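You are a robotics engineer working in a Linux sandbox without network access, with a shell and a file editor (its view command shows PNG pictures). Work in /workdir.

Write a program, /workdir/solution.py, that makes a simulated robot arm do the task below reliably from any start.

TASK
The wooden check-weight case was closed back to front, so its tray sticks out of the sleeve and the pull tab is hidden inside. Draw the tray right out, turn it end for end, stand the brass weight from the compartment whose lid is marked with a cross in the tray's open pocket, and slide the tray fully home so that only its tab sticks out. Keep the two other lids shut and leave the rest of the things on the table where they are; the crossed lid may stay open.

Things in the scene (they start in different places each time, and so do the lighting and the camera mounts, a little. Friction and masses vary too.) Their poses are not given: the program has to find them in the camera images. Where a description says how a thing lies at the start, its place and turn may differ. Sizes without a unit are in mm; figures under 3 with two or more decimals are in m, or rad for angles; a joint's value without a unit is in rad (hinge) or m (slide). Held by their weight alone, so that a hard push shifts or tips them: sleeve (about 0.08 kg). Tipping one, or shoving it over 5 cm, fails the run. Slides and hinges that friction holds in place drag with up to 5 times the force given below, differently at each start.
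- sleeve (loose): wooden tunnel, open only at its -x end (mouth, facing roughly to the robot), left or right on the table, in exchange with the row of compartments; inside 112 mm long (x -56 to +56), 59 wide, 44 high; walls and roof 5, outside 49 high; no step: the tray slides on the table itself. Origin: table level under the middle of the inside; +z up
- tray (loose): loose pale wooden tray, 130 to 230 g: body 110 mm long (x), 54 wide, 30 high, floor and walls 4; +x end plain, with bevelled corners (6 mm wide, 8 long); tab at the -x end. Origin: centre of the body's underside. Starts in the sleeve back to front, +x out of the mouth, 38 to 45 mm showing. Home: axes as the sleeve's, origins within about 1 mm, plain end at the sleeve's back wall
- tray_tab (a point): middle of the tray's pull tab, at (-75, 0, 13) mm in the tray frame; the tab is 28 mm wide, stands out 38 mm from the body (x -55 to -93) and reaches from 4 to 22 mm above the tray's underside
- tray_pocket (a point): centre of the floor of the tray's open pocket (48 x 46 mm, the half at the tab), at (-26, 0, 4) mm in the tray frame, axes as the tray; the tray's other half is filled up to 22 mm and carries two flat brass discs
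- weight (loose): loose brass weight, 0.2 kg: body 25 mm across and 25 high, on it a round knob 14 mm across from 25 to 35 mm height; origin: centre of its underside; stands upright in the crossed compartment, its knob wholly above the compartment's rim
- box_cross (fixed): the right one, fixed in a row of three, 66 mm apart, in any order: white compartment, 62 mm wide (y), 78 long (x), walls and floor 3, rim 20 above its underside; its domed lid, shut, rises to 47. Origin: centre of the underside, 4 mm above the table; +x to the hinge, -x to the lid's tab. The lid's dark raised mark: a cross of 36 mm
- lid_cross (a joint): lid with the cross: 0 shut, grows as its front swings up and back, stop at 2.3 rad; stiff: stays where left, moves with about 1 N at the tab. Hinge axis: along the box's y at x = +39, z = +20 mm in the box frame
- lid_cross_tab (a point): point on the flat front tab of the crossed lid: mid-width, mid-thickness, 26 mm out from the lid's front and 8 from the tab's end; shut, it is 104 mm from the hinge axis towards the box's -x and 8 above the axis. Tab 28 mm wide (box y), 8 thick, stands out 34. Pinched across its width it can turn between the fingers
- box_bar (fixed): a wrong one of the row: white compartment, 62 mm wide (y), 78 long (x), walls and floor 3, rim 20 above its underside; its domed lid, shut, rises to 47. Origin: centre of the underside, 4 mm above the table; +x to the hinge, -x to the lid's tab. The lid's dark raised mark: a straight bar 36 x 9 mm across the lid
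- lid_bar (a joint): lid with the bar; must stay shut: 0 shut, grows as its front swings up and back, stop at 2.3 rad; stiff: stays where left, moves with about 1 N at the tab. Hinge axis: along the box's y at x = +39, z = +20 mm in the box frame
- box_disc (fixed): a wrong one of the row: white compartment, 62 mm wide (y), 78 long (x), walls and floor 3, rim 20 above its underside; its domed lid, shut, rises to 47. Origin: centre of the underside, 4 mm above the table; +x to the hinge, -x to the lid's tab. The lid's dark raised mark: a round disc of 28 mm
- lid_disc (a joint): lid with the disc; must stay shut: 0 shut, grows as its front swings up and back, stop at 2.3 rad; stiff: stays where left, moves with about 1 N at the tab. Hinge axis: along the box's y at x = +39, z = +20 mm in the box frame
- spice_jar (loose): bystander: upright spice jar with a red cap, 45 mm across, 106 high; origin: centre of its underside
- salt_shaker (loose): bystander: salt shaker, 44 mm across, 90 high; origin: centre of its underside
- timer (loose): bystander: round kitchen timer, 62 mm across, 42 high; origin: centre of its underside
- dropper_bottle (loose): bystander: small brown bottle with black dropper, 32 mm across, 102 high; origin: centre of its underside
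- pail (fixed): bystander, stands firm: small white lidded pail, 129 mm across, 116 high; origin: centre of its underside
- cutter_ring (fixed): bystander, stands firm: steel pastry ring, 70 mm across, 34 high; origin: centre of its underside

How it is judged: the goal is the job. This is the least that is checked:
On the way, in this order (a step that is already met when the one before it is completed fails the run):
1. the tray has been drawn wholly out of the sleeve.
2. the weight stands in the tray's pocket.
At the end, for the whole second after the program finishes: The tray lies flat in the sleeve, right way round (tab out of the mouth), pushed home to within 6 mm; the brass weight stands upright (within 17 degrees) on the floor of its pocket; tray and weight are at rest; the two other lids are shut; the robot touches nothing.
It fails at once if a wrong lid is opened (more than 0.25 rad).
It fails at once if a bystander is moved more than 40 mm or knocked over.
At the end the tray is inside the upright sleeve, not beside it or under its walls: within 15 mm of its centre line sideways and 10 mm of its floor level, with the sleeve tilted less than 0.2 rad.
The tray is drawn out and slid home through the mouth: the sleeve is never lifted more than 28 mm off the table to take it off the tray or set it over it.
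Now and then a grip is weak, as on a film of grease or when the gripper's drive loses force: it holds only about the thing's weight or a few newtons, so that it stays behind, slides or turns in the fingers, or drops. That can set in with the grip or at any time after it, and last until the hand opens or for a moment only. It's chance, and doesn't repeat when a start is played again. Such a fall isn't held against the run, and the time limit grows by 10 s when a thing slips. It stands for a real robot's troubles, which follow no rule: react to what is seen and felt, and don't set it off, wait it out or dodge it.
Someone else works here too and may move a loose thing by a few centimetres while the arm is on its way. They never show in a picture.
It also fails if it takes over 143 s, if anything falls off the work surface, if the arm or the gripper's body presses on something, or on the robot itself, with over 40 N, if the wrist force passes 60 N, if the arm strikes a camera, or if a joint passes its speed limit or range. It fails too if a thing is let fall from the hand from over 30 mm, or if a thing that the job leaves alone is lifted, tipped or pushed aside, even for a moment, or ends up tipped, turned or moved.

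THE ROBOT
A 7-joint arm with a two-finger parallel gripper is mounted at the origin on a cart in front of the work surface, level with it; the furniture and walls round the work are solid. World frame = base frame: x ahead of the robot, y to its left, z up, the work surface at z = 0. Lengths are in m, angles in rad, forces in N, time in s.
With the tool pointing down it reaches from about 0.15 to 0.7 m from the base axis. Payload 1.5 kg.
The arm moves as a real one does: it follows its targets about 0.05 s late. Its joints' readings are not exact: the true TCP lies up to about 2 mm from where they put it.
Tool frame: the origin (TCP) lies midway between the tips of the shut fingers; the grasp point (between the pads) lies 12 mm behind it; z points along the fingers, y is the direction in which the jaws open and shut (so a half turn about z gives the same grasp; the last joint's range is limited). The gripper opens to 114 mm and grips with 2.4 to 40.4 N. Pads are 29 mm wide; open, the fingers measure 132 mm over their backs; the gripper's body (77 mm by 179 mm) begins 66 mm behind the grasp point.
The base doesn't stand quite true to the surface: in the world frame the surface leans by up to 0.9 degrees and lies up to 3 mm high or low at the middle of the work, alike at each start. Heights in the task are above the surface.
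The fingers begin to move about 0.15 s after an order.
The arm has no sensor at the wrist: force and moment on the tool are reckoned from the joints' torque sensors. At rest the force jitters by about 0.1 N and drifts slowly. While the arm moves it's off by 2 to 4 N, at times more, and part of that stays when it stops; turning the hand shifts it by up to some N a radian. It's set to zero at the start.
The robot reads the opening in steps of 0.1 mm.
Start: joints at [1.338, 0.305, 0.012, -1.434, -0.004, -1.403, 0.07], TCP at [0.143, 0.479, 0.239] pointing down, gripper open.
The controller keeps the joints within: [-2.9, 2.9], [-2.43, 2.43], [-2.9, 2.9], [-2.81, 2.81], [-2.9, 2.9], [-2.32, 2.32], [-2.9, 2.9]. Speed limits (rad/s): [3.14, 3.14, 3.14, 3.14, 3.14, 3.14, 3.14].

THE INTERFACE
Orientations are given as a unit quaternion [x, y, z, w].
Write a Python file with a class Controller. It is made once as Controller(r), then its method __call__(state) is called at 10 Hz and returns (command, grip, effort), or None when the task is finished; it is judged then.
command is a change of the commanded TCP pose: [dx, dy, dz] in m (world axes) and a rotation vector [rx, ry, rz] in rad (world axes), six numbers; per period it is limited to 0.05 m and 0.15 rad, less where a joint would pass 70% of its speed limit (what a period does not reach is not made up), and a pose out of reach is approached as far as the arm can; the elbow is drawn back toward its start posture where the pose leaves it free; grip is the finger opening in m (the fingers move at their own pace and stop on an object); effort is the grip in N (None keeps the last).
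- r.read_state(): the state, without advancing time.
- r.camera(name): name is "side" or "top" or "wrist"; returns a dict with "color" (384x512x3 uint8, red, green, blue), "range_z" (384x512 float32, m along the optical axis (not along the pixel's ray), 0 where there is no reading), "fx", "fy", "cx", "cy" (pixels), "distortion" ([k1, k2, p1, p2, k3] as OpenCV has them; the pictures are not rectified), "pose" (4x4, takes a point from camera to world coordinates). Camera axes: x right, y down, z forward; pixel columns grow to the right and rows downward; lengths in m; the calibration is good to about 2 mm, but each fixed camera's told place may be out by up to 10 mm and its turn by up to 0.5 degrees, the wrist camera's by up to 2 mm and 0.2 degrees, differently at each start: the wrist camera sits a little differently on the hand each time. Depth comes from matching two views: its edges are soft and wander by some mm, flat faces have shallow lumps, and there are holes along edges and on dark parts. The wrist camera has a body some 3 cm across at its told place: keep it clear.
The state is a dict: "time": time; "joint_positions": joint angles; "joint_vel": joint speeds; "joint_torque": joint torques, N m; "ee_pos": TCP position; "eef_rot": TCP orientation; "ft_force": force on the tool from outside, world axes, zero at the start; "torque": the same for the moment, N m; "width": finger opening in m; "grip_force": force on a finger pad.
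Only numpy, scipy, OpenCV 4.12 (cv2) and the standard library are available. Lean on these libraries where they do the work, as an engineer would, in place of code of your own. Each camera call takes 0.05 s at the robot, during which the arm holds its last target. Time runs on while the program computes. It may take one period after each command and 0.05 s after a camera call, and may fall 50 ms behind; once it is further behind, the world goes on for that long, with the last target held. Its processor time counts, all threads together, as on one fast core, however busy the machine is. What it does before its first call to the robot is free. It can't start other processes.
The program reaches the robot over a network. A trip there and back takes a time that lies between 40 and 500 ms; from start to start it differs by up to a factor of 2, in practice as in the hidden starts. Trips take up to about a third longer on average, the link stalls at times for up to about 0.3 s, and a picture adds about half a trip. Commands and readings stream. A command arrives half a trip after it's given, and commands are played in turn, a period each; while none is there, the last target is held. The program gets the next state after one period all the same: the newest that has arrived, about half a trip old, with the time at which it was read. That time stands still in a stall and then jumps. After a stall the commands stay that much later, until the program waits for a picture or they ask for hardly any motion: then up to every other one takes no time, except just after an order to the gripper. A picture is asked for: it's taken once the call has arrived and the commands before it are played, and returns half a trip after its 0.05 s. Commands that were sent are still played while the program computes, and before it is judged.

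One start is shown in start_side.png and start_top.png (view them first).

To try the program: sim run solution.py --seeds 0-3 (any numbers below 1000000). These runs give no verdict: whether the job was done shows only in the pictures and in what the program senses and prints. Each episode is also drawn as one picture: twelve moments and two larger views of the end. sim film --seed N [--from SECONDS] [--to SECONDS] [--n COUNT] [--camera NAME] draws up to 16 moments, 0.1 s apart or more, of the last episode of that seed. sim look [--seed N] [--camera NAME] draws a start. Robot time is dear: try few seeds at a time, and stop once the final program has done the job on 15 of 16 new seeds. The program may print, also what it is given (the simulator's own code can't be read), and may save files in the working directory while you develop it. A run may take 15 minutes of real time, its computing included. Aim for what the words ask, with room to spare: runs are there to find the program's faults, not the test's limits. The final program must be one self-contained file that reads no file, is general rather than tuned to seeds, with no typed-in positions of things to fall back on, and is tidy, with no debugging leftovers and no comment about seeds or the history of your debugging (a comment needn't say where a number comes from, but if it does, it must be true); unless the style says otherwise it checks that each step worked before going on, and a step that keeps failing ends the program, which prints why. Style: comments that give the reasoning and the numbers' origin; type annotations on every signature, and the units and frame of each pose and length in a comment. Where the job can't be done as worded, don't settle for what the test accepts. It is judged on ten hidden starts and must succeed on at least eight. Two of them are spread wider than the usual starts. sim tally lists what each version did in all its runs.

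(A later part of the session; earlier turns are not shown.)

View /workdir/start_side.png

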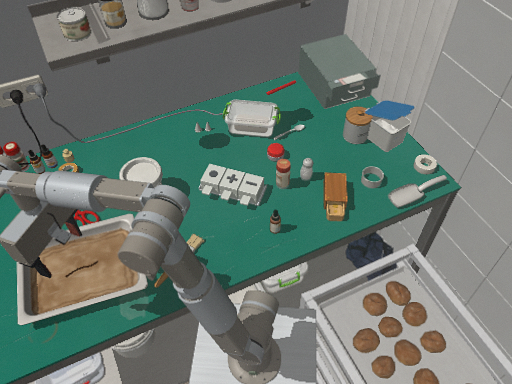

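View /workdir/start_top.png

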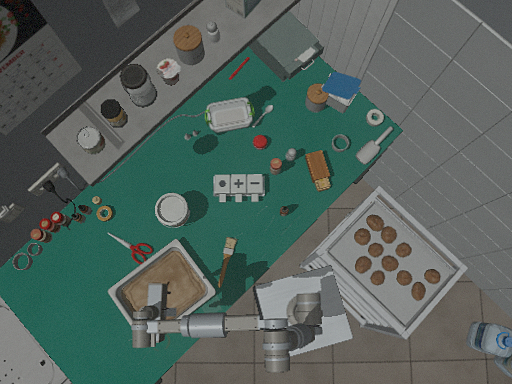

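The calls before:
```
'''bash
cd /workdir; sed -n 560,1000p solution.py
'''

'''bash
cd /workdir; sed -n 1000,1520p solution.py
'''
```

```text
    """A way to hold the tray, in the tray frame."""
    x: float  # of the TCP
    z: float
    yaw: float  # of the hand; pi / 2 has the jaws along the tray
    width: float

    def hand(self, tray: Array, turns: int = 0) -> Array:
        """Hand pose for the tray's carried pose, with the hand wound on by some half turns."""
        lift, pitch = tray[3:]
        yaw = self.yaw + turns * np.pi
        xy = to_table(tray, (self.x * np.cos(pitch) + self.z * np.sin(pitch), 0.0))
        z = lift - self.x * np.sin(pitch) + self.z * np.cos(pitch)
        return hand_pose(xy, z, tray[2] + yaw, pitch * np.cos(yaw), pitch * np.sin(yaw))

    def rim(self, half: Array) -> Array:
        """Points (tray frame) round a rectangle about the TCP, given its tool-frame half sizes."""
        polygon = corners((-half[0], half[0], -half[1], half[1]))
        return to_table(np.array([self.x, 0.0, self.yaw]), np.vstack([polygon, outline(polygon, 0.015)[0]]))

    def fingers(self, play: float = 0.0) -> Array:
        """Points (tray frame) round both fingers, each standing off by `play`."""
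        return self.rim(np.array([PAD_HALF, self.width / 2 + play + FINGER]))


# One finger in the pocket, one on the nose: near the centre of mass, and a tray that slips is
# still caged between the fingers.
BLOCK_GRIP = Grip(0.027, 0.013, np.pi / 2, 0.056)
# One finger in the pocket, one on the tab's end: leaves the nose free to enter the sleeve.
TAIL_GRIP = Grip(-0.072, 0.011, np.pi / 2, 0.042)
# Across the walls, for where those two find no room or the weight is in the pocket.
NOSE_GRIP = Grip(0.038, 0.018, 0.0, 0.054)
WAIST_GRIP = Grip(-0.03, 0.018, 0.0, 0.054)
PLAY = 0.006  # between each open finger and what it is to grip
TRAY_RIM = np.vstack([TRAY_BODY, TRAY_TAB, outline(TRAY_BODY, 0.015)[0], outline(TRAY_TAB, 0.015)[0]])

SKIM = 0.004  # lift of a carried tray: a weak grip then has nowhere to drop it
# Failing that: over flat things with the gripper's body above the loose bystanders (106 mm),
# over the sleeve (49 mm), over everything.
LIFTS = (SKIM, 0.03, 0.062, 0.125)


def carried(tray: Array, lift: float = 0.0, pitch: float = 0.0) -> Array:
    return np.r_[tray[:3], lift, pitch]


def lane_pose(sleeve: Array, inside: float, backward: bool, veer: float, ramp: bool) -> Array:
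    """Carried pose of the tray with the given length of its body inside the sleeve.

    The less is inside, the more it may veer within the 5 mm of side play. On the ramp its
    underside passes the mouth 11 mm up, of the 14 that the roof allows, and rises 1 in 10
    outward, which clears 20 mm at 90 mm from the mouth.
    """
    engaged = max(inside, 1e-4)
    axis = compose(sleeve, MOUTH_X + engaged / 2, 0.0, np.clip(veer, -0.0035 / engaged, 0.0035 / engaged))
    pose = compose(axis, inside - engaged / 2 - NOSE_X, 0.0, np.pi * backward)
    if not ramp:
        return carried(pose, SKIM)
    return carried(pose, 0.011 + 0.1 * (NOSE_X - inside), -0.1 if backward else 0.1)


def plan_lane(clutter: Clutter, sleeve: Array, grip: Grip, insides: Array,
              backward: bool) -> list[Array] | None:
    """Carried poses through the mouth that miss the clutter, flat and straight if possible."""
    rim = np.vstack([TRAY_RIM, grip.fingers()])
    best = (-np.inf, None)
    for ramp in (False, True):
        room = clutter.distance_from(clutter.height > (0.02 if ramp else 0.0))
        for veer in (0.0, 0.1, -0.1, 0.2, -0.2, 0.3, -0.3):
            poses = [lane_pose(sleeve, inside, backward, veer, ramp) for inside in insides]
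            gap = min(room[clutter.index(to_table(np.array(poses)[:, None], rim))].min(),
                      clutter.body_gap([grip.hand(pose) for pose in poses]))
            merit = min(gap, 0.009) - 0.006 * abs(veer) - 0.003 * ramp
            if gap > 0.003 and merit > best[0]:
                best = (merit, poses)
            if best[0] > 0.0085:
                return best[1]
    return best[1]


class Planner:
    """Finds ways over the open table for the tray, held level in one grip at one lift."""

    PIVOT = np.array([(NOSE_X + TAIL_X) / 2, 0.0])  # tray frame; turning about it sweeps least
    # Distances from the clutter, from the sleeve and of the tray's middle from the table's edge.
    NEEDED = np.array([0.012, 0.007, 0.018])
    WANTED = np.array([0.03, 0.012, 0.04])
    WORTH = np.array([6.0, 10.0, 4.0])  # m of detour for each m short of what is wanted

    def __init__(self, clutter: Clutter, sleeve: Array, grip: Grip, lift: float) -> None:
        self.clutter, self.sleeve, self.lift = clutter, sleeve, lift
        self.tray_rim = np.vstack([TRAY_RIM, grip.fingers()]) - self.PIVOT
        self.body_rim = grip.rim(BODY_HALF) - self.PIVOT
        unknown = clutter.unknown()
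        self.tray_room = clutter.distance_from((clutter.height > max(lift - 0.009, 0.0)) | unknown)
        self.body_room = clutter.distance_from(clutter.height > lift + grip.z + BODY_START - 0.007)
        self.support = clutter.distance_from(clutter.void | unknown)

    def shift(self, pose: Array, sign: int) -> Array:
        """A planar pose moved from the tray's origin to its pivot (1) or back (-1)."""
        return np.r_[to_table(pose, sign * self.PIVOT), pose[2]]

    def margins(self, pivots: Array) -> Array:
        """The three distances (..., 3) at planar poses (..., 3) of the pivot."""
        index = self.clutter.index
        rim = to_table(pivots[..., None, :], self.tray_rim)
        room = np.minimum(self.tray_room[index(rim)].min(-1),
                          self.body_room[index(to_table(pivots[..., None, :], self.body_rim))].min(-1))
        apart = box_distance(to_local(self.sleeve, rim), SLEEVE_BOX).min(-1) + (self.lift > 0.055)
        return np.stack([room, apart, self.support[index(to_table(pivots, -self.PIVOT))]], -1)

    def spots(self, near: Array) -> Array:
        """Grid points (n, 2) round a point that are worth trying for the pivot."""
        grid = np.mgrid[-0.21:0.211:0.015, -0.21:0.211:0.015].reshape(2, -1).T + near[:2]
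        index, radius = self.clutter.index(grid), np.linalg.norm(grid, axis=1)
        # The TCP stays within 0.06 m of the pivot, and so within the arm's reach.
        return grid[(self.tray_room[index] > 0.03) & (self.support[index] > 0.01) & (radius > 0.26) & (radius < 0.66)]

    def parking(self, near: Array) -> Array | None:
        """A planar pose like the given one where the tray can be set down and taken up again."""
        pivot = self.shift(near, 1)
        spots = self.spots(pivot)
        pivots = np.c_[spots, np.full(len(spots), pivot[2])]
        margins = self.margins(pivots)
        cost = np.linalg.norm(spots - pivot[:2], axis=1) + np.maximum(self.WANTED - margins, 0) @ self.WORTH
        cost[(margins < self.NEEDED + [PLAY, PLAY, 0.0]).any(1)] = np.inf
        return self.shift(pivots[cost.argmin()], -1) if np.isfinite(cost).any() else None

    def way(self, start: Array, goal: Array) -> tuple[float, list[Array]] | None:
        """Cost (m) and carried poses of the best way between planar poses, yaws unwrapped.

        The tray goes to a spot, turns there and goes on, doing part of the turn on either leg.
        """
        first, last = self.shift(start, 1), self.shift(goal, 1)
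        # The ends are given, so no more can be asked of the way than they have themselves.
        ends = self.margins(np.array([first, last])).min(0)
        needed = np.minimum(self.NEEDED, np.maximum(ends - 0.003, [0.001, 0.001, -1.0]))
        spots = self.spots(last)
        if not len(spots) or (ends < needed).any():
            return None
        vias = [np.c_[spots, np.full(len(spots), yaw)] for yaw in np.linspace(first[2], last[2], 5)]

        def leg(a: Array, b: Array, count: int) -> Array:
            return self.margins(np.linspace(a, b, count)).min(0)

        outs = [leg(first, via, 10) for via in vias[:3]]
        spins = [leg(a, b, 5) for a, b in zip(vias, vias[1:])]
        backs = {j: leg(vias[j], last, 10) for j in (2, 3, 4)}
        length = np.linalg.norm(spots - first[:2], axis=1) + np.linalg.norm(spots - last[:2], axis=1)
        best = (np.inf, [])
        for i, j in itertools.product(range(3), backs):
            least = np.min([outs[i], backs[j]] + spins[i:j], 0)
            cost = length + np.maximum(self.WANTED - least, 0) @ self.WORTH
            cost[(least < needed).any(1)] = np.inf
            k = cost.argmin()
            if cost[k] < best[0]:
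                best = (cost[k], [first, vias[i][k], vias[j][k], last])
        if not best[1]:
            return None
        pivots = np.vstack([np.linspace(a, b, 9)[1:] for a, b in zip(best[1], best[1][1:])])
        return best[0], [carried(self.shift(pivot, -1), self.lift) for pivot in pivots]


@dataclass(frozen=True)
class Carry:
    """A planned move of the tray: its carried poses from lift-off to set-down, leg by leg."""
    grip: Grip
    turns: int  # half turns of the hand
    legs: list[tuple[list[Array], float]]  # carried poses and their speed


# ---------------------------------------------------------------------------- moving

class Arm:
    """Keeps track of the commanded pose and turns hand poses into streams of commands."""

    def __init__(self, robot: Any) -> None:
        self.robot = robot
        self.state = robot.read_state()
        self.table = np.eye(4)  # table to world
        self.opening, self.effort = float(self.state["width"]), 20.0
        self.held: float | None = None  # width of what is in the hand
        self.last_felt = np.zeros(2)  # world (x, y) of the TCP when the fingers last felt a load
        self.path: list[Array] = []  # hand poses commanded since the last grasp
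        self.adopt_reading()
        self.in_step = False  # the first reading is some mm off the pose that the arm starts from

    def update(self, state: dict) -> None:
        self.state = state
        if self.held is not None and state["grip_force"] > 1.0 and state["width"] > self.held - 0.006:
            self.last_felt = np.array(state["ee_pos"][:2])

    def adopt_reading(self) -> None:
        """Take the pose that the resting arm reports as the commanded one (world frame)."""
        self.position = np.array(self.state["ee_pos"])
        self.rotation = Rotation.from_quat(self.state["eef_rot"])

    @property
    def pose(self) -> Array:
        """The commanded hand pose."""
        level = self.table[:3, :3]
        position = (self.position - self.table[:3, 3]) @ level
        rotation = Rotation.from_matrix(level.T) * self.rotation * Rotation.from_euler("x", np.pi)
        yaw, pitch, roll = rotation.as_euler("ZYX")
        bearing = np.arctan2(position[1], position[0])
        return np.r_[position, bearing + wrap(yaw - bearing), pitch, roll]

    def half_turns(self, pose: Array) -> int:
        """Half turns to add to a hand pose's yaw for the same grasp with the least winding."""
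        options = [n for n in range(-6, 7) if abs(wind(pose) - n * np.pi) < MAX_WIND]
        return min(options, key=lambda n: abs(pose[3] + n * np.pi - self.pose[3]))

    def nearest(self, pose: Array) -> Array:
        """An upright hand pose, turned by those half turns."""
        return pose + [0, 0, 0, self.half_turns(pose) * np.pi, 0, 0]

    def wait(self, seconds: float) -> Steps:
        for _ in range(int(np.ceil(seconds / PERIOD))):
            yield np.zeros(6)

    def catch_up(self) -> Steps:
        """Hold still until the readings show the arm where it has been sent."""
        for _ in range(12):
            if np.linalg.norm(self.state["ee_pos"] - self.position) < 0.001:
                return
            yield np.zeros(6)

    def move(self, *legs: tuple[Array, float], limit: float = BUMP_FORCE) -> Steps:
        """Go through hand poses, each with its speed (m/s), without stopping between them.

        A force above `limit`, or the loss of what is held, raises a Mishap.
        """
        poses, times = [self.pose], [0.0]
        for pose, speed in legs:
            change = pose - poses[-1]
            # Turn rates stay below the 1.5 rad/s of a command and the 2.2 rad/s of a joint.
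            spin = min(1.35, 9 * speed)
            times.append(times[-1] + max(np.linalg.norm(change[:3]) / speed, abs(change[3]) / spin,
                                         abs(wind(pose) - wind(poses[-1])) / 1.6,
                                         np.abs(change[4:]).max() / 0.7, 1e-4))
            poses.append(pose)
        # A running mean over three periods makes the ramps and rounds the corners.
        count = int(np.ceil(times[-1] / PERIOD))
        ticks = np.arange(-1, count + 3) * times[-1] / count
        track = np.transpose([np.convolve(np.interp(ticks, times, axis), np.ones(3) / 3, "valid")
                              for axis in np.transpose(poses)])
        for done, pose in enumerate(track):
            force = np.linalg.norm(self.state["ft_force"])
            if force > limit:
                for earlier in track[:done][:-9:-1]:  # the reading may be 0.8 s old
                    yield self._command(earlier)
                raise Mishap(f"the hand met {force:.0f} N")
            if self.held is not None and self.state["width"] < self.held - 0.006:
                raise Mishap("the thing slipped out of the fingers")
            yield self._command(pose)

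    def _command(self, pose: Array) -> Array:
        """The command (world frame) that makes a hand pose the commanded one."""
        position = self.table[:3, :3] @ pose[:3] + self.table[:3, 3]
        rotation = Rotation.from_matrix(self.table[:3, :3]) * attitude(pose)
        command = np.r_[position - self.position, (rotation * self.rotation.inv()).as_rotvec()]
        self.position, self.rotation = position, rotation
        self.path.append(pose)
        return command

    def let_go(self) -> Steps:
        """Free the hand. What it still holds goes back the way it came, so as not to fall."""
        if self.held is not None:
            if self.state["width"] > self.held - 0.006:
                for pose in self.path[::-1]:
                    yield self._command(pose)
            yield from self.release(self.state["width"] + 0.012)

    def grasp(self, width: float, effort: float) -> Steps:
        """Shut the fingers on something of the given width, and see that it is there."""
        opening, self.opening, self.effort = self.opening, 0.0, effort
        last = self.state
        for _ in range(30):
            yield np.zeros(6)
            now = self.state
            # Readings are old, so only a width that has shrunk and then stands still counts.
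            if now["time"] > last["time"] + 0.05:
                if now["width"] < opening - 0.002 and abs(now["width"] - last["width"]) < 0.0004:
                    break
                last = now
        if abs(self.state["width"] - width) > 0.004:
            self.opening = opening
            raise Mishap(f"the fingers shut to {self.state['width'] * 1000:.1f} mm, not {width * 1000:.0f}")
        self.held, self.path = width, []

    def release(self, opening: float) -> Steps:
        travel = opening - self.state["width"]
        self.opening, self.held = opening, None
        yield from self.wait(0.25 + travel / 0.1)  # the fingers start late and make 0.11 m/s


class Controller:
    """The job, written as a generator that is advanced by one command per call."""

    def __init__(self, r: Any) -> None:
        self.robot = r
        self.arm = Arm(r)
        self.clutter = Clutter()
        self.sleeve = self.tray = self.row = self.box = np.zeros(3)  # planar poses, as last seen
        self.lid: float | None = None  # the crossed lid's angle, None after it has been handled
        self.weight = np.zeros(2)  # (x, y) at which to look for the weight
        self.loaded = False  # whether the weight stands in the pocket
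        self.job = self.work()

    def __call__(self, state: dict) -> tuple[Array, float, float] | None:
        self.arm.update(state)
        try:
            return next(self.job), self.arm.opening, self.arm.effort
        except StopIteration:
            print("Done: the tray is home with the weight in its pocket.")
        except Failure as failure:
            print(f"Stopped: {failure}.")
        return None

    def work(self) -> Steps:
        self.find_stations()
        self.calibrate_wrist_camera()
        yield from self.survey_case()
        yield from self.repeat("turn the tray and enter it", self.seat_tray, 2 * ATTEMPTS + 1)
        yield from self.survey_row()
        yield from self.repeat("open the crossed lid", self.open_lid, ATTEMPTS + 1)
        yield from self.repeat("put the weight into the pocket", self.load_weight, 2 * ATTEMPTS)
        yield from self.repeat("slide the tray home", self.push_home, ATTEMPTS + 2)

    def repeat(self, aim: str, step: Callable[[], Steps], limit: int) -> Steps:
        """Run a step until it returns True, which it does on seeing its aim met."""
        for _ in range(limit):
            try:
                if (yield from step()):
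                    return
            except Mishap as mishap:
                print(f"{self.arm.state['time']:.1f} s, trying to {aim}: {mishap}.")
                yield from self.arm.let_go()
                here = self.arm.pose
                yield from self.arm.move((at_height(here, max(here[2], HOVER)), BRISK), limit=np.inf)
        raise Failure(f"could not {aim} in {limit} goes")

    # ------------------------------------------------------------------------ looking

    def find_stations(self) -> None:
        """Find sleeve and row in the top picture, to within the 25 mm that it may be out."""
        picture = self.robot.camera("top")
        view = View(picture, Lens(picture), picture["pose"], np.zeros(picture["range_z"].shape, bool))
        ahead, yaws = np.array([0.4, 0.0]), np.linspace(-1.2, 1.2, 13)  # the reach ahead of the base
        self.sleeve = view.find(SLEEVE, ahead, 0.45, yaws, fine=False)
        self.row = view.find(ROW, ahead, 0.45, yaws, fine=False)
        self.tray = compose(self.sleeve, MOUTH_X + NOSE_X - 0.04, 0.0, np.pi)  # 40 mm showing

    def calibrate_wrist_camera(self) -> None:
        """Find the wrist camera's true place on the hand from the open fingers in its picture."""
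        picture = self.robot.camera("wrist")
        state = self.robot.read_state()
        tool = np.eye(4)
        tool[:3, :3], tool[:3, 3] = Rotation.from_quat(state["eef_rot"]).as_matrix(), state["ee_pos"]
        self.lens = Lens(picture)
        self.mount = np.linalg.inv(tool) @ picture["pose"]  # 4x4, camera to tool
        points = self.lens.points(picture, self.mount)[picture["range_z"] > 0]
        errors = []
        for side in (1, -1):
            x, y, z = points[side * points[:, 1] > 0].T
            depth = side * y - state["width"] / 2  # into the finger from its pad's face
            along_pad = (z > -0.04) & (z < -0.01)
            face = np.median(depth[along_pad & (np.abs(depth) < 0.005) & (np.abs(x) < 0.007)])
            depth = depth - face
            flank = along_pad & (np.abs(depth - 0.0045) < 0.0025) & (np.abs(x - FINGER_SIDE_X) < 0.006)
            root = (np.abs(depth - 0.0015) < 0.001) & (np.abs(z - PAD_ROOT_Z) < 0.005) & (np.abs(x) < 0.008)
            errors.append([np.median(x[flank]) - FINGER_SIDE_X, side * face, np.median(z[root]) - PAD_ROOT_Z])
        error = np.clip(np.nan_to_num(np.mean(errors, 0)), -0.003, 0.003)  # tool frame
        self.correction = np.eye(4)  # true camera to told camera
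        self.correction[:3, 3] = -error @ self.mount[:3, :3]
        self.mount = self.mount @ self.correction

    def look(self) -> Steps:
        """Take a wrist picture at rest; returns its View."""
        arm = self.arm
        yield from arm.wait(0.4)
        picture = self.robot.camera("wrist")
        x, y, z = np.moveaxis(self.lens.points(picture, self.mount), 2, 0)  # tool frame
        hand = ((z < 0.003) & (np.abs(x) < 0.022)) | (z < -BODY_START) | ((z < 0.04) & (x * x + y * y < 0.022 ** 2))
        hidden = cv2.dilate((hand & (picture["range_z"] > 0)).astype(np.uint8), np.ones((13, 13))) > 0
        view = View(picture, self.lens, picture["pose"] @ self.correction, hidden)
        arm.table = view.table
        arm.state = self.robot.read_state()
        # A command cut short by a joint's speed is not made up, so check the bookkeeping.
        if not arm.in_step or np.linalg.norm(arm.state["ee_pos"] - arm.position) > 0.004:
            yield from arm.wait(1.2)
            arm.adopt_reading()
            arm.in_step = True
        return view

    def remember(self, view: View) -> None:
        self.clutter.absorb(view, [(self.sleeve, SLEEVE_BOX), (self.tray, TRAY_BOX)])

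    def locate_sleeve(self, view: View) -> bool:
        """Update the sleeve's pose from a picture, if enough of it is in there."""
        sleeve = view.find(SLEEVE, self.sleeve, 0.08, self.sleeve[2] + np.linspace(-0.6, 0.6, 9))
        if sleeve is not None:
            self.sleeve = sleeve
        return sleeve is not None

    def locate_tray(self, view: View) -> bool:
        """Update the tray's pose from a picture: near where it was expected, else anywhere."""
        for radius, yaws in ((0.06, np.linspace(-0.3, 0.3, 7)), (0.2, np.arange(-np.pi, np.pi, 0.14))):
            tray = view.find(TRAY, self.tray, radius, self.tray[2] + yaws, self.sleeve)
            if tray is not None:
                self.tray = tray
                self.remember(view)
                return True
        return False

    def travel(self, goal: Array) -> Steps:
        """Go to a hand pose over the top of everything."""
        here = self.arm.pose
        floor = TRAVEL if np.linalg.norm(goal[:2] - here[:2]) > 0.15 or self.arm.held else HOVER
        # A weight that slips at low speed lands on its foot instead of tumbling.
        speed = 0.2 if self.arm.held else FAST
        yield from self.arm.move((at_height(here, max(here[2], floor)), FAST),
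                                 (at_height(goal, max(goal[2], floor)), speed), (goal, FAST))

    def survey_case(self) -> Steps:
        """From 0.33 m up the picture spans 0.6 m: the case and all the room for turning the tray."""
        front = to_table(self.sleeve, (MOUTH_X - 0.01, 0.0))
        yield from self.travel(within_reach(hand_pose(front, 0.33, self.sleeve[2])))
        view = yield from self.look()
        if not (self.locate_sleeve(view) and self.locate_tray(view)):
            raise Failure("the sleeve and its tray are not to be seen")
        # A second picture from further out shows what the fingers hid in the first.
        front = to_table(self.sleeve, (MOUTH_X - 0.15, 0.0))
        yield from self.travel(within_reach(hand_pose(front, 0.3, self.sleeve[2])))
        self.remember((yield from self.look()))

    def look_at_case(self, x: float, height: float = HOVER) -> Steps:
        """Find sleeve and tray from over the tray's axis at x (tray frame); returns the View."""
        def look_along(pose: Array, along: float, z: float) -> Steps:
            yield from self.travel(self.arm.nearest(hand_pose(to_table(pose, (along, 0.0)), z, pose[2] + np.pi / 2)))
            return (yield from self.look())
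```

```text

        for z in (height, 0.2, 0.27):
            # A tray that stands apart does not share a close picture with the sleeve. It is
            # looked at last, since it is what the hand comes down on.
            ahead = to_local(self.sleeve, to_table(self.tray, (x, 0.0)))
            apart = ahead[0] < -0.125 or abs(ahead[1]) > 0.04
            found = apart and self.locate_sleeve((yield from look_along(self.sleeve, -0.03, z)))
            view = yield from look_along(self.tray, x, z)
            if (found or self.locate_sleeve(view)) and self.locate_tray(view):
                return view
        raise Failure("the sleeve and its tray are no longer to be seen")

    def survey_row(self) -> Steps:
        """Find the row and the crossed compartment; a second look moves the hand's shadow."""
        for x, height in ((-0.03, 0.23), (0.02, 0.19), (-0.07, 0.28)):
            yield from self.travel(within_reach(hand_pose(to_table(self.row, (x, 0.0)), height, self.row[2])))
            view = yield from self.look()
            self.remember(view)
            row = view.find(ROW, self.row, 0.06, self.row[2] + np.linspace(-0.5, 0.5, 11))
            if row is not None:
                self.row, self.box = row, view.crossed_box(row)
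                if self.box is not None:
                    self.lid, self.weight = 0.0, self.box[:2]
                    return
        raise Failure("the lid with the cross is not to be made out")

    # ------------------------------------------------------------------------ the tray

    def descend(self, goal: Array, clear: float) -> Steps:
        """Come down on a hand pose; below the height `clear` straight and slowly."""
        here = self.arm.pose
        yield from self.arm.move((at_height(goal, min(here[2], HOVER)), FAST),
                                 (at_height(goal, clear + 0.012), 0.16),
                                 (at_height(goal, goal[2] + 0.008), CAREFUL), (goal, 0.02))
        yield from self.arm.wait(0.4)  # the arm overshoots by a millimetre or two and comes back

    def rise(self) -> Steps:
        here = self.arm.pose
        yield from self.arm.move((at_height(here, here[2] + 0.025), BRISK), (at_height(here, HOVER), FAST))

    def tab(self) -> Array:
        """The middle of the tray's tab, sleeve frame: the best known point once the tray is in."""
        return to_local(self.sleeve, to_table(self.tray, (TAB_X, 0.0)))

    def short_of_home(self) -> float:
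        return HOME_X + TAB_X - self.tab()[0]

    def entered(self) -> bool:
        """Whether the tray is right way round with 30 mm or more of its 110 inside the sleeve."""
        return (-0.01 < self.short_of_home() < 0.082 and abs(self.tab()[1]) < 0.02
                and abs(wrap(self.tray[2] - self.sleeve[2])) < 0.3)

    def seat_tray(self) -> Steps:
        """Do whichever move brings the tray nearer to being entered the right way round."""
        yield from self.look_at_case(BLOCK_GRIP.x)
        if self.entered():
            return True
        yield from self.advance_tray()
        return False

    def advance_tray(self) -> Steps:
        x, y, yaw = relative(self.sleeve, self.tray)
        inside = x + NOSE_X - MOUTH_X  # length of its body in the sleeve, either way round
        in_lane = abs(y) < 0.03 and x < 0.01
        if abs(yaw) < 1.3:
            plan = self.plan_entry(inside if in_lane and abs(yaw) < 0.35 and inside > -0.04 else None)
        elif in_lane and abs(yaw) > 2.6 and inside > -0.046:
            if inside > 0.036 and (yield from self.hook_out(inside)):
                return
            plan = self.plan_turn(inside)
        else:
            plan = self.plan_turn(None)
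        yield from self.carry_tray(plan)

    def can_take(self, grip: Grip, tray: Array) -> bool:
        """Whether the open hand can come down on the tray at a planar pose in this grip."""
        fingers = to_table(tray, grip.fingers(PLAY))
        room = self.clutter.distance_from(self.clutter.height > grip.z - 0.003)
        return (not (self.loaded and grip.yaw) and room[self.clutter.index(fingers)].min() > 0.001
                and box_distance(to_local(self.sleeve, fingers), SLEEVE_BOX).min() > 0.003
                and self.clutter.body_gap([grip.hand(carried(tray))]) > 0.003)

    def draw_lane(self, grip: Grip, inside: float) -> list[Array] | None:
        """Carried poses that draw the back to front tray out until its tab is 14 mm clear."""
        return plan_lane(self.clutter, self.sleeve, grip, np.linspace(inside, -0.052, 9), True)

    def lift_off(self) -> list[Array]:
        """Carried poses that raise a tray from where it lies and back it off the sleeve."""
        poses = [carried(self.tray, SKIM)]
        while len(poses) < 8 and box_distance(to_local(self.sleeve, to_table(poses[-1], TRAY_RIM)), SLEEVE_BOX).min() < 0.005:
            poses.append(poses[-1] - np.r_[0.01 * np.cos(self.sleeve[2]), 0.01 * np.sin(self.sleeve[2]), 0, 0, 0])
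        return poses

    def hook_out(self, inside: float) -> Steps:
        """Pull the tray by its nose wall until a finger fits into its pocket.

        Returns False, without moving, if there is no room for that or for what follows.
        """
        arm = self.arm
        for left in (0.022, 0.03):  # of the body in the sleeve; the finger needs 34 mm or less
            hooked = lane_pose(self.sleeve, left, True, 0.0, False)[:3]
            # One fingertip goes into the 8 mm deep recess, its pad 9 mm behind the 4 mm wall.
            # A hook needs no grip, and a pull ahead of the centre of mass keeps the tray straight.
            opening = 0.02
            start, end = (hand_pose(to_table(tray, (NOSE_X - behind + opening / 2, 0.0)), 0.0255, hooked[2] + np.pi / 2)
                          for tray, behind in ((self.tray, 0.013), (hooked, 0.004)))
            swept = to_table(np.linspace(np.r_[self.tray[:2], hooked[2]], hooked, 5)[:, None], TRAY_RIM)
            if (self.clutter.distance_from(self.clutter.height > 0)[self.clutter.index(swept)].min() > 0.003
                    and self.clutter.body_gap([start, end]) > 0.003
                    and self.can_take(BLOCK_GRIP, hooked) and self.draw_lane(BLOCK_GRIP, left)):
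                break
        else:
            return False
        start = arm.nearest(start)
        end[3] = start[3]
        arm.opening = opening
        yield from self.descend(start, 0.045)
        yield from arm.move((end, 0.05))
        yield from arm.wait(0.2)
        yield from arm.move((end + 0.003 / (inside - left + 0.009) * (start - end), CAREFUL))
        self.tray = hooked
        yield from self.rise()
        arm.opening = BLOCK_GRIP.width + 2 * PLAY
        return True

    def plan_turn(self, inside: float | None) -> Carry:
        """Plan to draw the tray out, if it is in the sleeve, and set it down the right way round."""
        # 26 mm before the mouth leaves room to open the finger that is on the nose.
        front = compose(self.sleeve, MOUTH_X - NOSE_X - 0.026, 0.0, 0.0)
        for grip in (BLOCK_GRIP, WAIST_GRIP, NOSE_GRIP):
            if not self.can_take(grip, self.tray):
                continue
            lead = self.lift_off() if inside is None else self.draw_lane(grip, inside)
            if lead is None:
                continue
            ground = Planner(self.clutter, self.sleeve, grip, 0.0)
            if (ground.margins(ground.shift(front, 1)) > [0.006, 0.0, 0.018]).all():
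                goals = [front]
            else:
                goals = [ground.parking(front)]
            # The last joint cannot make a whole half turn with the jaws across the tray.
            goals += [ground.parking(front + [0.0, 0.0, yaw]) for yaw in (1.0, -1.0)]
            # Lower is better, but a skewed stop on the way is worse than the next lift up.
            for i, j in sorted(np.ndindex(len(LIFTS), len(goals)), key=lambda ij: ij[0] + 1.5 * (ij[1] > 0)):
                plan = None if goals[j] is None else self.connect(grip, LIFTS[i], lead, [carried(goals[j], SKIM)])
                if plan is not None:
                    return plan
        raise Failure("there is no room to draw the tray out and turn it")

    def plan_entry(self, inside: float | None) -> Carry:
        """Plan to slide the tray's nose in until the sleeve guides it, its pocket still open.

        `inside` is given if the tray already stands in the lane, facing the mouth.
        """
        ground = self.clutter.distance_from(self.clutter.height > 0)
        for depth in (0.05, 0.056, 0.063):  # deeper if its tab would come to rest on something
            rest = lane_pose(self.sleeve, depth, False, 0.0, False)
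            if ground[self.clutter.index(to_table(rest, TRAY_RIM))].min() > 0.004:
                break
        # The grip at the tail has too long a lever for anything but a short, low move.
        for grip in (WAIST_GRIP, TAIL_GRIP) if inside is None else (TAIL_GRIP, WAIST_GRIP):
            trail = plan_lane(self.clutter, self.sleeve, grip, np.linspace(-0.02, depth, 8), False)
            if trail is None or not self.can_take(grip, self.tray):
                continue
            trail.append(carried(rest, SKIM))
            if inside is not None:
                plan = self.wind_hand(grip, [([carried(self.tray, SKIM)] + trail, 0.05)])
                if plan is not None:
                    return plan[1]
            for lift in LIFTS:
                plan = self.connect(grip, lift, self.lift_off(), trail)
                if plan is not None:
                    return plan
        raise Failure("there is no room to bring the tray to the sleeve's mouth")

    def connect(self, grip: Grip, lift: float, lead: list[Array], trail: list[Array]) -> Carry | None:
        """Join two runs of carried poses by a way at the given lift, turning either way round."""
        if lift < max(lead[-1][3], trail[0][3]):
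            return None
        planner = Planner(self.clutter, self.sleeve, grip, lift)
        start, goal = lead[-1][:3], trail[0][:3]
        short = wrap(goal[2] - start[2])
        options = []
        for swing in (short, short - np.sign(short) * 2 * np.pi)[:1 + (abs(short) > 2.0)]:
            end = np.r_[goal[:2], start[2] + swing]
            if self.wind_hand(grip, [([carried(start), carried(end)], BRISK)], False) is None:
                continue
            found = planner.way(start, end)
            if found is None:
                continue
            onward = [pose + [0, 0, end[2] - goal[2], 0, 0] for pose in trail]
            wound = self.wind_hand(grip, [(lead, CAREFUL), ([carried(start, lift)] + found[1], 0.12), (onward, 0.05)], False)
            if wound is not None:
                options.append((found[0] + 0.04 * wound[0], wound[1]))
        return min(options, key=lambda option: option[0])[1] if options else None

    def wind_hand(self, grip: Grip, legs: list[tuple[list[Array], float]],
                  unwrap: bool = True) -> tuple[float, Carry] | None:
        """Choose the half turns that keep the last joint in range all along a carry.

        Returns the angle that the hand must first turn through and the carry, or None.
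        """
        if unwrap:
            first = legs[0][0][0][2]
            legs = [([np.r_[p[:2], first + wrap(p[2] - first), p[3:]] for p in poses], speed) for poses, speed in legs]
        hands = np.array([grip.hand(pose) for poses, _ in legs for pose in poses])
        options = [(abs(hands[0, 3] + n * np.pi - self.arm.pose[3]), n) for n in range(-6, 7)
                   if np.abs(wind(hands) - n * np.pi).max() < MAX_WIND]
        return (min(options)[0], Carry(grip, min(options)[1], legs)) if options else None

    def carry_tray(self, plan: Carry) -> Steps:
        arm, grip = self.arm, plan.grip
        first, last = plan.legs[0][0][0], plan.legs[-1][0][-1]
        standing = carried(np.r_[self.tray[:2], first[2] + wrap(self.tray[2] - first[2])])
        arm.opening = grip.width + 2 * PLAY
        yield from self.travel(at_height(grip.hand(standing, plan.turns), HOVER))
        yield from self.descend(grip.hand(standing, plan.turns), 0.045)
        yield from arm.grasp(grip.width, 35.0)
        for poses, speed in plan.legs:
            self.tray = poses[len(poses) // 2][:3]  # where to look for it if it slips on this leg
            yield from arm.move(*[(grip.hand(pose, plan.turns), speed) for pose in poses])
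        self.tray = last[:3]
        arm.effort = 12.0  # a tray that has sagged then slides back up instead of jamming
        yield from arm.move((grip.hand(carried(last, 0.001), plan.turns), 0.03))
        yield from arm.wait(0.2)
        yield from arm.release(grip.width + 2 * PLAY)
        yield from self.rise()

    def push_home(self) -> Steps:
        """Push the tray with the shut fingers until its nose meets the back wall."""
        arm = self.arm
        yield from self.look_at_case(-0.04)
        if not self.entered():
            yield from self.advance_tray()
            return False
        if self.short_of_home() < 0.0025:
            return True
        start, end, back, reached = self.plan_push()
        arm.opening = 0.0
        yield from self.travel(at_height(start, HOVER))
        yield from arm.wait(0.4)  # for the fingers to shut
        yield from self.descend(start, 0.04)
        yield from arm.move((end + 0.15 * (start - end), 0.04), (end, 0.02))
        yield from arm.wait(0.4)
        self.tray = reached
        yield from arm.move((back, CAREFUL))
        yield from self.rise()
        return False

    def plan_push(self) -> tuple[Array, Array, Array, Array]:
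        """Hand poses to start at, push to and draw back to, and the tray's planar pose then.

        Best is the flat back of a finger on the tab's end, 2 mm further than home, by which the
        loose sleeve gives way. Where that has no room the hand leans sideways, turns across the
        lane, or makes a first push on the rear wall above the tab, which stops short of the roof.
        """
        options = []
        for (face, low, goal, leans), (yaw, half, wide) in itertools.product(
                ((TAIL_X, 0.011, HOME_X + 0.002, (0.0, 0.2, -0.2, 0.45, -0.45)),
                 (-NOSE_X, 0.025, HOME_X - 0.014, (0.0, 0.2, -0.2, 0.35, -0.35))),
                ((np.pi / 2, FINGER, PAD_HALF), (0.0, PAD_HALF, FINGER))):
            if goal < HOME_X - self.short_of_home() + 0.003:
                continue
            reached = compose(self.sleeve, goal, 0.0, 0.0)
            places = ((self.tray, 0.007), (reached, 0.0), (reached, 0.008))
            spots = [to_table(tray, (face - half - gap, 0.0)) for tray, gap in places]
            turned = self.arm.nearest(hand_pose(spots[0], low, self.sleeve[2] + yaw))[3]
            across = turned - self.sleeve[2]
            room = self.clutter.distance_from(self.clutter.height > low - 0.004)[self.clutter.index(spots[0])]
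            for lean in leans:
                z = low + 0.7 * wide * abs(lean)  # a leaning fingertip dips one corner
                poses = [hand_pose(xy, z, turned, -lean * np.sin(across), lean * np.cos(across)) for xy in spots]
                gap = min(room - PAD_HALF, self.clutter.body_gap(poses))
                options.append((min(gap, 0.009) - 1e-4 * len(options), gap, *poses, reached))
        _, gap, *plan = max(options, key=lambda option: option[0])
        if gap < 0.002:
            raise Failure("there is no room for the hand to push the tray home")
        return tuple(plan)

    # ------------------------------------------------------------------------ lid and weight

    def lid_way(self, first: float, pitch: float, roll: float) -> list[Array]:
        """Hand poses that swing the crossed lid by its tab from the given angle to LID_OPEN.

        The hand starts with the given tilt and straightens as the tab rises.
        """
        way = []
        for angle in np.linspace(first, LID_OPEN, 25):
            x = HINGE_XZ[0] - TAB_RADIUS * np.cos(angle) + TAB_RISE * np.sin(angle)
            z = HINGE_XZ[1] + TAB_RADIUS * np.sin(angle) + TAB_RISE * np.cos(angle)
            tilt = np.clip((1.2 - angle) / 0.9, 0, 1) * np.array([pitch, roll])
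            way.append(about_grasp_point(within_reach(hand_pose(to_table(self.box, (x, 0.0)), z, self.box[2], *tilt))))
        return way

    def plan_lid(self, first: float) -> list[Array]:
        """The most upright way of swinging the lid that keeps the gripper's body clear.

        At the shut tab the body is lower than the tallest bystanders. Rolling lifts one end of
        it, and the tab is thin enough to be held askew. Pitching takes it over the lid, up to
        the 0.4 rad at which the fingers would meet the lid's front edge.
        """
        best = (-np.inf, [])
        for pitch, roll in sorted(itertools.product((0.0, 0.17, 0.33), np.arange(-4, 5) / 10), key=np.linalg.norm):
            way = self.lid_way(first, pitch, roll)
            gap = self.clutter.body_gap(way[:14:2])
            if gap > best[0] + 0.001:
                best = (gap, way)
            if gap > 0.007:
                break
        if best[0] < 0.001:
            raise Failure("a bystander leaves the hand no room at the crossed lid")
        return best[1]

    def look_down_on(self, xy: Array, height: float = TRAVEL) -> Steps:
        """Take a picture of the place (x, y), with the hand square to the row; returns its View."""
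        yield from self.travel(within_reach(hand_pose(xy, height, self.box[2])))
        view = yield from self.look()
        self.remember(view)
        return view

    def open_lid(self) -> Steps:
        """Swing the lid up by its tab, which turns between the fingers."""
        arm = self.arm
        if self.lid is None:
            self.lid = (yield from self.look_down_on(self.box[:2], 0.17)).lid_angle(self.box)
            if self.lid is None:
                return False
            if self.lid > 1.8:  # from here on it is clear of the gripper's body at the weight
                return True
        way, self.lid = self.plan_lid(self.lid), None
        arm.opening = 0.04  # 6 mm to the tab on either side, 23 mm to its neighbours
        yield from self.travel(at_height(way[0], max(HOVER + 0.01, way[0][2] + 0.04)))
        yield from arm.move((at_height(way[0], way[0][2] + 0.035), 0.16), (way[0], CAREFUL))
        yield from arm.wait(0.2)
        yield from arm.grasp(0.028, 15.0)  # firm enough for a 5 N lid, loose enough to let it turn
        yield from arm.move(*[(pose, 0.11) for pose in way[1:]])
        yield from arm.release(0.04)
        yield from arm.move((at_height(way[-1], TRAVEL + 0.005), BRISK))
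        return False

    def load_weight(self) -> Steps:
        """Find the weight and do what brings it nearer to standing in the pocket."""
        arm = self.arm
        # Close by first, then wider and to either side of what the fingers hide.
        for back, height in ((0.0, TRAVEL), (0.04, 0.26), (0.15, 0.26), (-0.08, 0.26)):
            view = yield from self.look_down_on(self.weight * (1 - back / np.linalg.norm(self.weight)), height)
            upright = view.find_upright_weight()
            found = view.find_fallen_weight(self.case_pixels(view)) if upright is None else upright
            if found is not None:
                break
            arm.opening = 0.114
        else:
            raise Failure("the weight is nowhere to be seen from where it could be taken up")
        if upright is not None and self.in_pocket(upright):
            return True
        expected, self.weight = self.weight, found[:2]
        if height > TRAVEL or np.linalg.norm(self.weight - expected) > 0.06:
            return False  # look again from close by
        try:
            if upright is None:
                yield from self.stand_weight(view, found)
                return False
            return (yield from self.carry_weight(view, upright))
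        except Mishap:
            if arm.held is not None and arm.state["width"] < arm.held - 0.006:
                self.weight = arm.last_felt
            raise

    def case_pixels(self, view: View) -> Array:
        """The pixels of a picture that show sleeve or tray."""
        return (((box_distance(to_local(self.sleeve, view.points), SLEEVE_BOX) < 0.004) & (view.height < 0.054))
                | ((box_distance(to_local(self.tray, view.points), TRAY_BOX) < 0.004) & (view.height < 0.033)))

    def carry_weight(self, view: View, weight: Array) -> Steps:
        """Take the upright weight (x, y, z of its underside) by its knob to the pocket.

        Returns whether it is then seen standing there.
        """
        arm = self.arm
        hold = WEIGHT_SHOULDER + 0.0012  # TCP above the weight's underside: just off its shoulder
        pose, arm.opening = self.pinch_at_knob(view, weight[:2], weight[2] + hold, self.box[2], (0.0, 0.2, -0.2))
        yield from self.travel(at_height(pose, TRAVEL))
        yield from self.descend(pose, pose[2] + 0.015)
        yield from arm.grasp(KNOB_GRIPPED, 30.0)
        # Try the grip 5 mm up, from where a weight that slides out still lands on its foot.
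        yield from arm.move((at_height(pose, pose[2] + 0.005), 0.02))
        yield from arm.catch_up()
        yield from self.rise()
        # Low over the pocket, so that a slip is a short fall, yet 15 mm above the sleeve.
        view = yield from self.look_at_case(POCKET_XY[0], 0.09)
        # Mid-pocket, or as far back as keeps the fingers from the roof over a tray that is in deep.
        mouth = to_local(self.tray, to_table(self.sleeve, (MOUTH_X, 0.0)))[0]
        spot = to_table(self.tray, (np.clip(mouth - 0.028, -0.034, POCKET_XY[0]), 0.0))
        pose, opening = self.pinch_at_knob(view, spot, POCKET_FLOOR + hold + 0.0015, self.tray[2] + np.pi / 2, (pose[4],))
        if np.linalg.norm(pose[:2] - arm.pose[:2]) > 0.015:
            yield from self.travel(at_height(pose, HOVER))
        arm.effort = 15.0  # a weight that has sagged then slides back up instead of jamming
        yield from self.descend(pose, 0.05)
        self.weight = spot
        yield from arm.release(opening)
        yield from self.rise()
        seen = (yield from self.look_at_case(POCKET_XY[0])).find_upright_weight()
        return seen is not None and self.in_pocket(seen)

    def in_pocket(self, weight: Array) -> bool:
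        """Note and return whether the weight, given by its underside (x, y, z), is in the pocket."""
        self.loaded = bool(box_distance(to_local(self.tray, weight), POCKET_BOX) == 0
                           and abs(weight[2] - POCKET_FLOOR) < 0.003)
        return self.loaded

    def pinch_at_knob(self, view: View, xy: Array, z: float, yaw: float,
                      leans: tuple[float, ...]) -> tuple[Array, float]:
        """Hand pose and opening for the knob at (x, y): clear of what is seen.

        The hand keeps near the given yaw and takes one of the given pitches.
        """
        points = view.points[view.firm & (view.height > z + 0.001)]
        points = points[np.abs(np.linalg.norm(points[:, :2] - xy, axis=1) - 0.03) < 0.016]
        options = []
        for lean, turn, opening in itertools.product(leans, np.arange(-3, 5) * np.pi / 8, (0.026, 0.022, 0.019)):
            # A leaning fingertip dips towards the shoulder, which reaches 10 mm along it.
            pose = self.arm.nearest(hand_pose(xy, z + 0.01 * abs(lean), yaw + turn, lean))
            reach = opening / 2 + FINGER
            local = to_local(np.r_[xy, pose[3]], points)
            gap = min(box_distance(local, (-PAD_HALF, PAD_HALF, -reach, reach)).min(initial=1.0),
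                      self.clutter.body_gap([pose]), (opening - KNOB_WIDTH) / 2)
            options.append((gap - 0.001 * abs(turn) - 0.015 * abs(lean) + 0.01 * opening, gap, pose, opening))
        _, gap, pose, opening = max(options, key=lambda option: option[0])
        if gap < 0.001:
            raise Failure("there is no room for the fingers at the weight")
        return pose, opening

    def stand_weight(self, view: View, fallen: Array) -> Steps:
        """Pinch a toppled weight's body with the hand leaning over its knob, and lean back.

        Where the hand cannot lean far enough the weight is only laid in the open for the next go.
        """
        arm = self.arm
        take, put, opening = self.plan_standing(view, fallen)
        arm.opening = opening
        yield from self.travel(at_height(take, TRAVEL))
        # The fingers may have little room, so they feel their way down the last 15 mm.
        yield from self.descend(at_height(take, take[2] + 0.015), take[2] + 0.025)
        yield from arm.move((take, 0.006), limit=BUMP_FORCE / 2)
        yield from arm.grasp(WEIGHT_WIDTH - 0.001, 30.0)  # round, so it sinks into the pads a little
        yield from self.rise()
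        yield from self.travel(at_height(put, TRAVEL))
        arm.effort = 12.0
        yield from self.descend(put, 0.03)
        self.weight = put[:2]
        yield from arm.release(0.045)
        yield from self.rise()

    def plan_standing(self, view: View, fallen: Array) -> tuple[Array, Array, float]:
        """Hand poses to take up and put down a toppled weight, and the opening to take it with."""
        radius, (heading, elevation) = WEIGHT_WIDTH / 2, fallen[3:]
        case = np.vstack([np.c_[xy, np.full(len(xy), top)] for xy, top in
                          ((to_table(self.sleeve, outline(corners(SLEEVE_BOX), 0.005)[0]), 0.049),
                           (to_table(self.tray, outline(corners(TRAY_BOX), 0.005)[0]), 0.03))])
        near = view.points[view.firm & (view.height > 0.004)]
        near = near[np.linalg.norm(near - fallen[:3], axis=1) < 0.07]
        near = near[weight_surface(fallen, near)[0] > 0.005]
        taken = (self.clutter.height > 0) | self.clutter.void | self.clutter.unknown()
        taken[self.clutter.index(case)] = True
        spots = np.mgrid[-0.24:0.25:0.03, -0.24:0.25:0.03].reshape(2, -1).T + fallen[:2]
        spots = spots[self.clutter.distance_from(taken)[self.clutter.index(spots)] > 0.055]
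        spots = sorted(spots, key=lambda spot: np.linalg.norm(spot - fallen[:2]))

        def hand(centre: Array, towards: float, lean: float, flip: int, depth: float, roll: float = 0.0) -> Array:
            """Hand pose, its TCP `depth` past the body's centre, leant over the knob and rolled
            round the weight's axis. A flip of -1 is the same grasp half a turn on."""
            yaw, pitch, roll = (Rotation.from_euler("ZXY", [towards, roll, lean])
                                * Rotation.from_euler("z", np.pi * (flip < 0))).as_euler("ZYX")
            bearing = np.arctan2(centre[1], centre[0])
            pose = hand_pose(centre, centre[2], bearing + wrap(yaw - bearing), pitch, roll)
            return np.r_[pose[:3] + attitude(pose).apply([0.0, 0.0, depth]), pose[3:]]

        def possible(pose: Array) -> bool:
            # A leaning hand near the base would line up with the forearm, where the wrist locks.
            return (abs(wind(pose)) < 2.0 and np.linalg.norm(wrist(at_height(pose, TRAVEL))) < MAX_STRETCH
                    and np.linalg.norm(wrist(pose)[:2]) > 0.3 + 0.12 * min(abs(pose[4]) / 0.5, 1)
                    and self.clutter.body_gap([pose], case) > 0.008)

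        for lean, roll, opening, skew, flip in itertools.product(
                (0.72, 0.45, 0.0, 0.22, -0.22, -0.45), (0.0, 0.15, -0.15, 0.3, -0.3), (0.036, 0.03),
                (0.0, 0.15, -0.15), (1, -1)):
            # As deep as keeps the lowest corner of the fingertips 1.5 mm off the floor.
            dip = PAD_HALF * abs(np.sin(lean)) + (opening / 2 + FINGER) * abs(np.sin(roll))
            depth = min(0.006, radius - 0.0015 - dip)
            if depth < 0.004 - 0.005 * abs(lean):  # the pads would miss the body's widest line
                continue
            take = hand(fallen[:3], heading + skew, lean, flip, depth, roll)
            local = attitude(take).inv().apply(near - take[:3])
            fingers = np.c_[np.abs(local[:, 0]) - PAD_HALF,
                            np.abs(np.abs(local[:, 1]) - (opening + FINGER) / 2) - FINGER / 2, local[:, 2]]
            # Soft depth edges thicken a wall by a millimetre or two.
            if (signed_distance(fingers) < -0.001).sum() > 8 or not possible(take):
                continue
            # The weight rights itself from 0.7 rad off upright; 0.4 leaves room for error.
            rise = min(elevation + lean + 0.85, np.pi / 2 - 0.1)
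            rise = rise if rise > np.pi / 2 - 0.4 else 0.0
            for spot, towards in itertools.product(spots, heading + np.pi / 4 * np.array([0, 1, -1, 2, -2, 3, -3, 4])):
                centre = np.r_[spot, radius * (np.sin(rise) + np.cos(rise)) + 0.002]
                put = hand(centre, towards, lean + elevation - rise, flip, depth)
                if possible(put) and (rise or possible(hand(centre, towards, 0.72, flip, 0.0))):
                    return take, put, opening
        raise Failure("the weight has fallen over where the fingers cannot take it")
```

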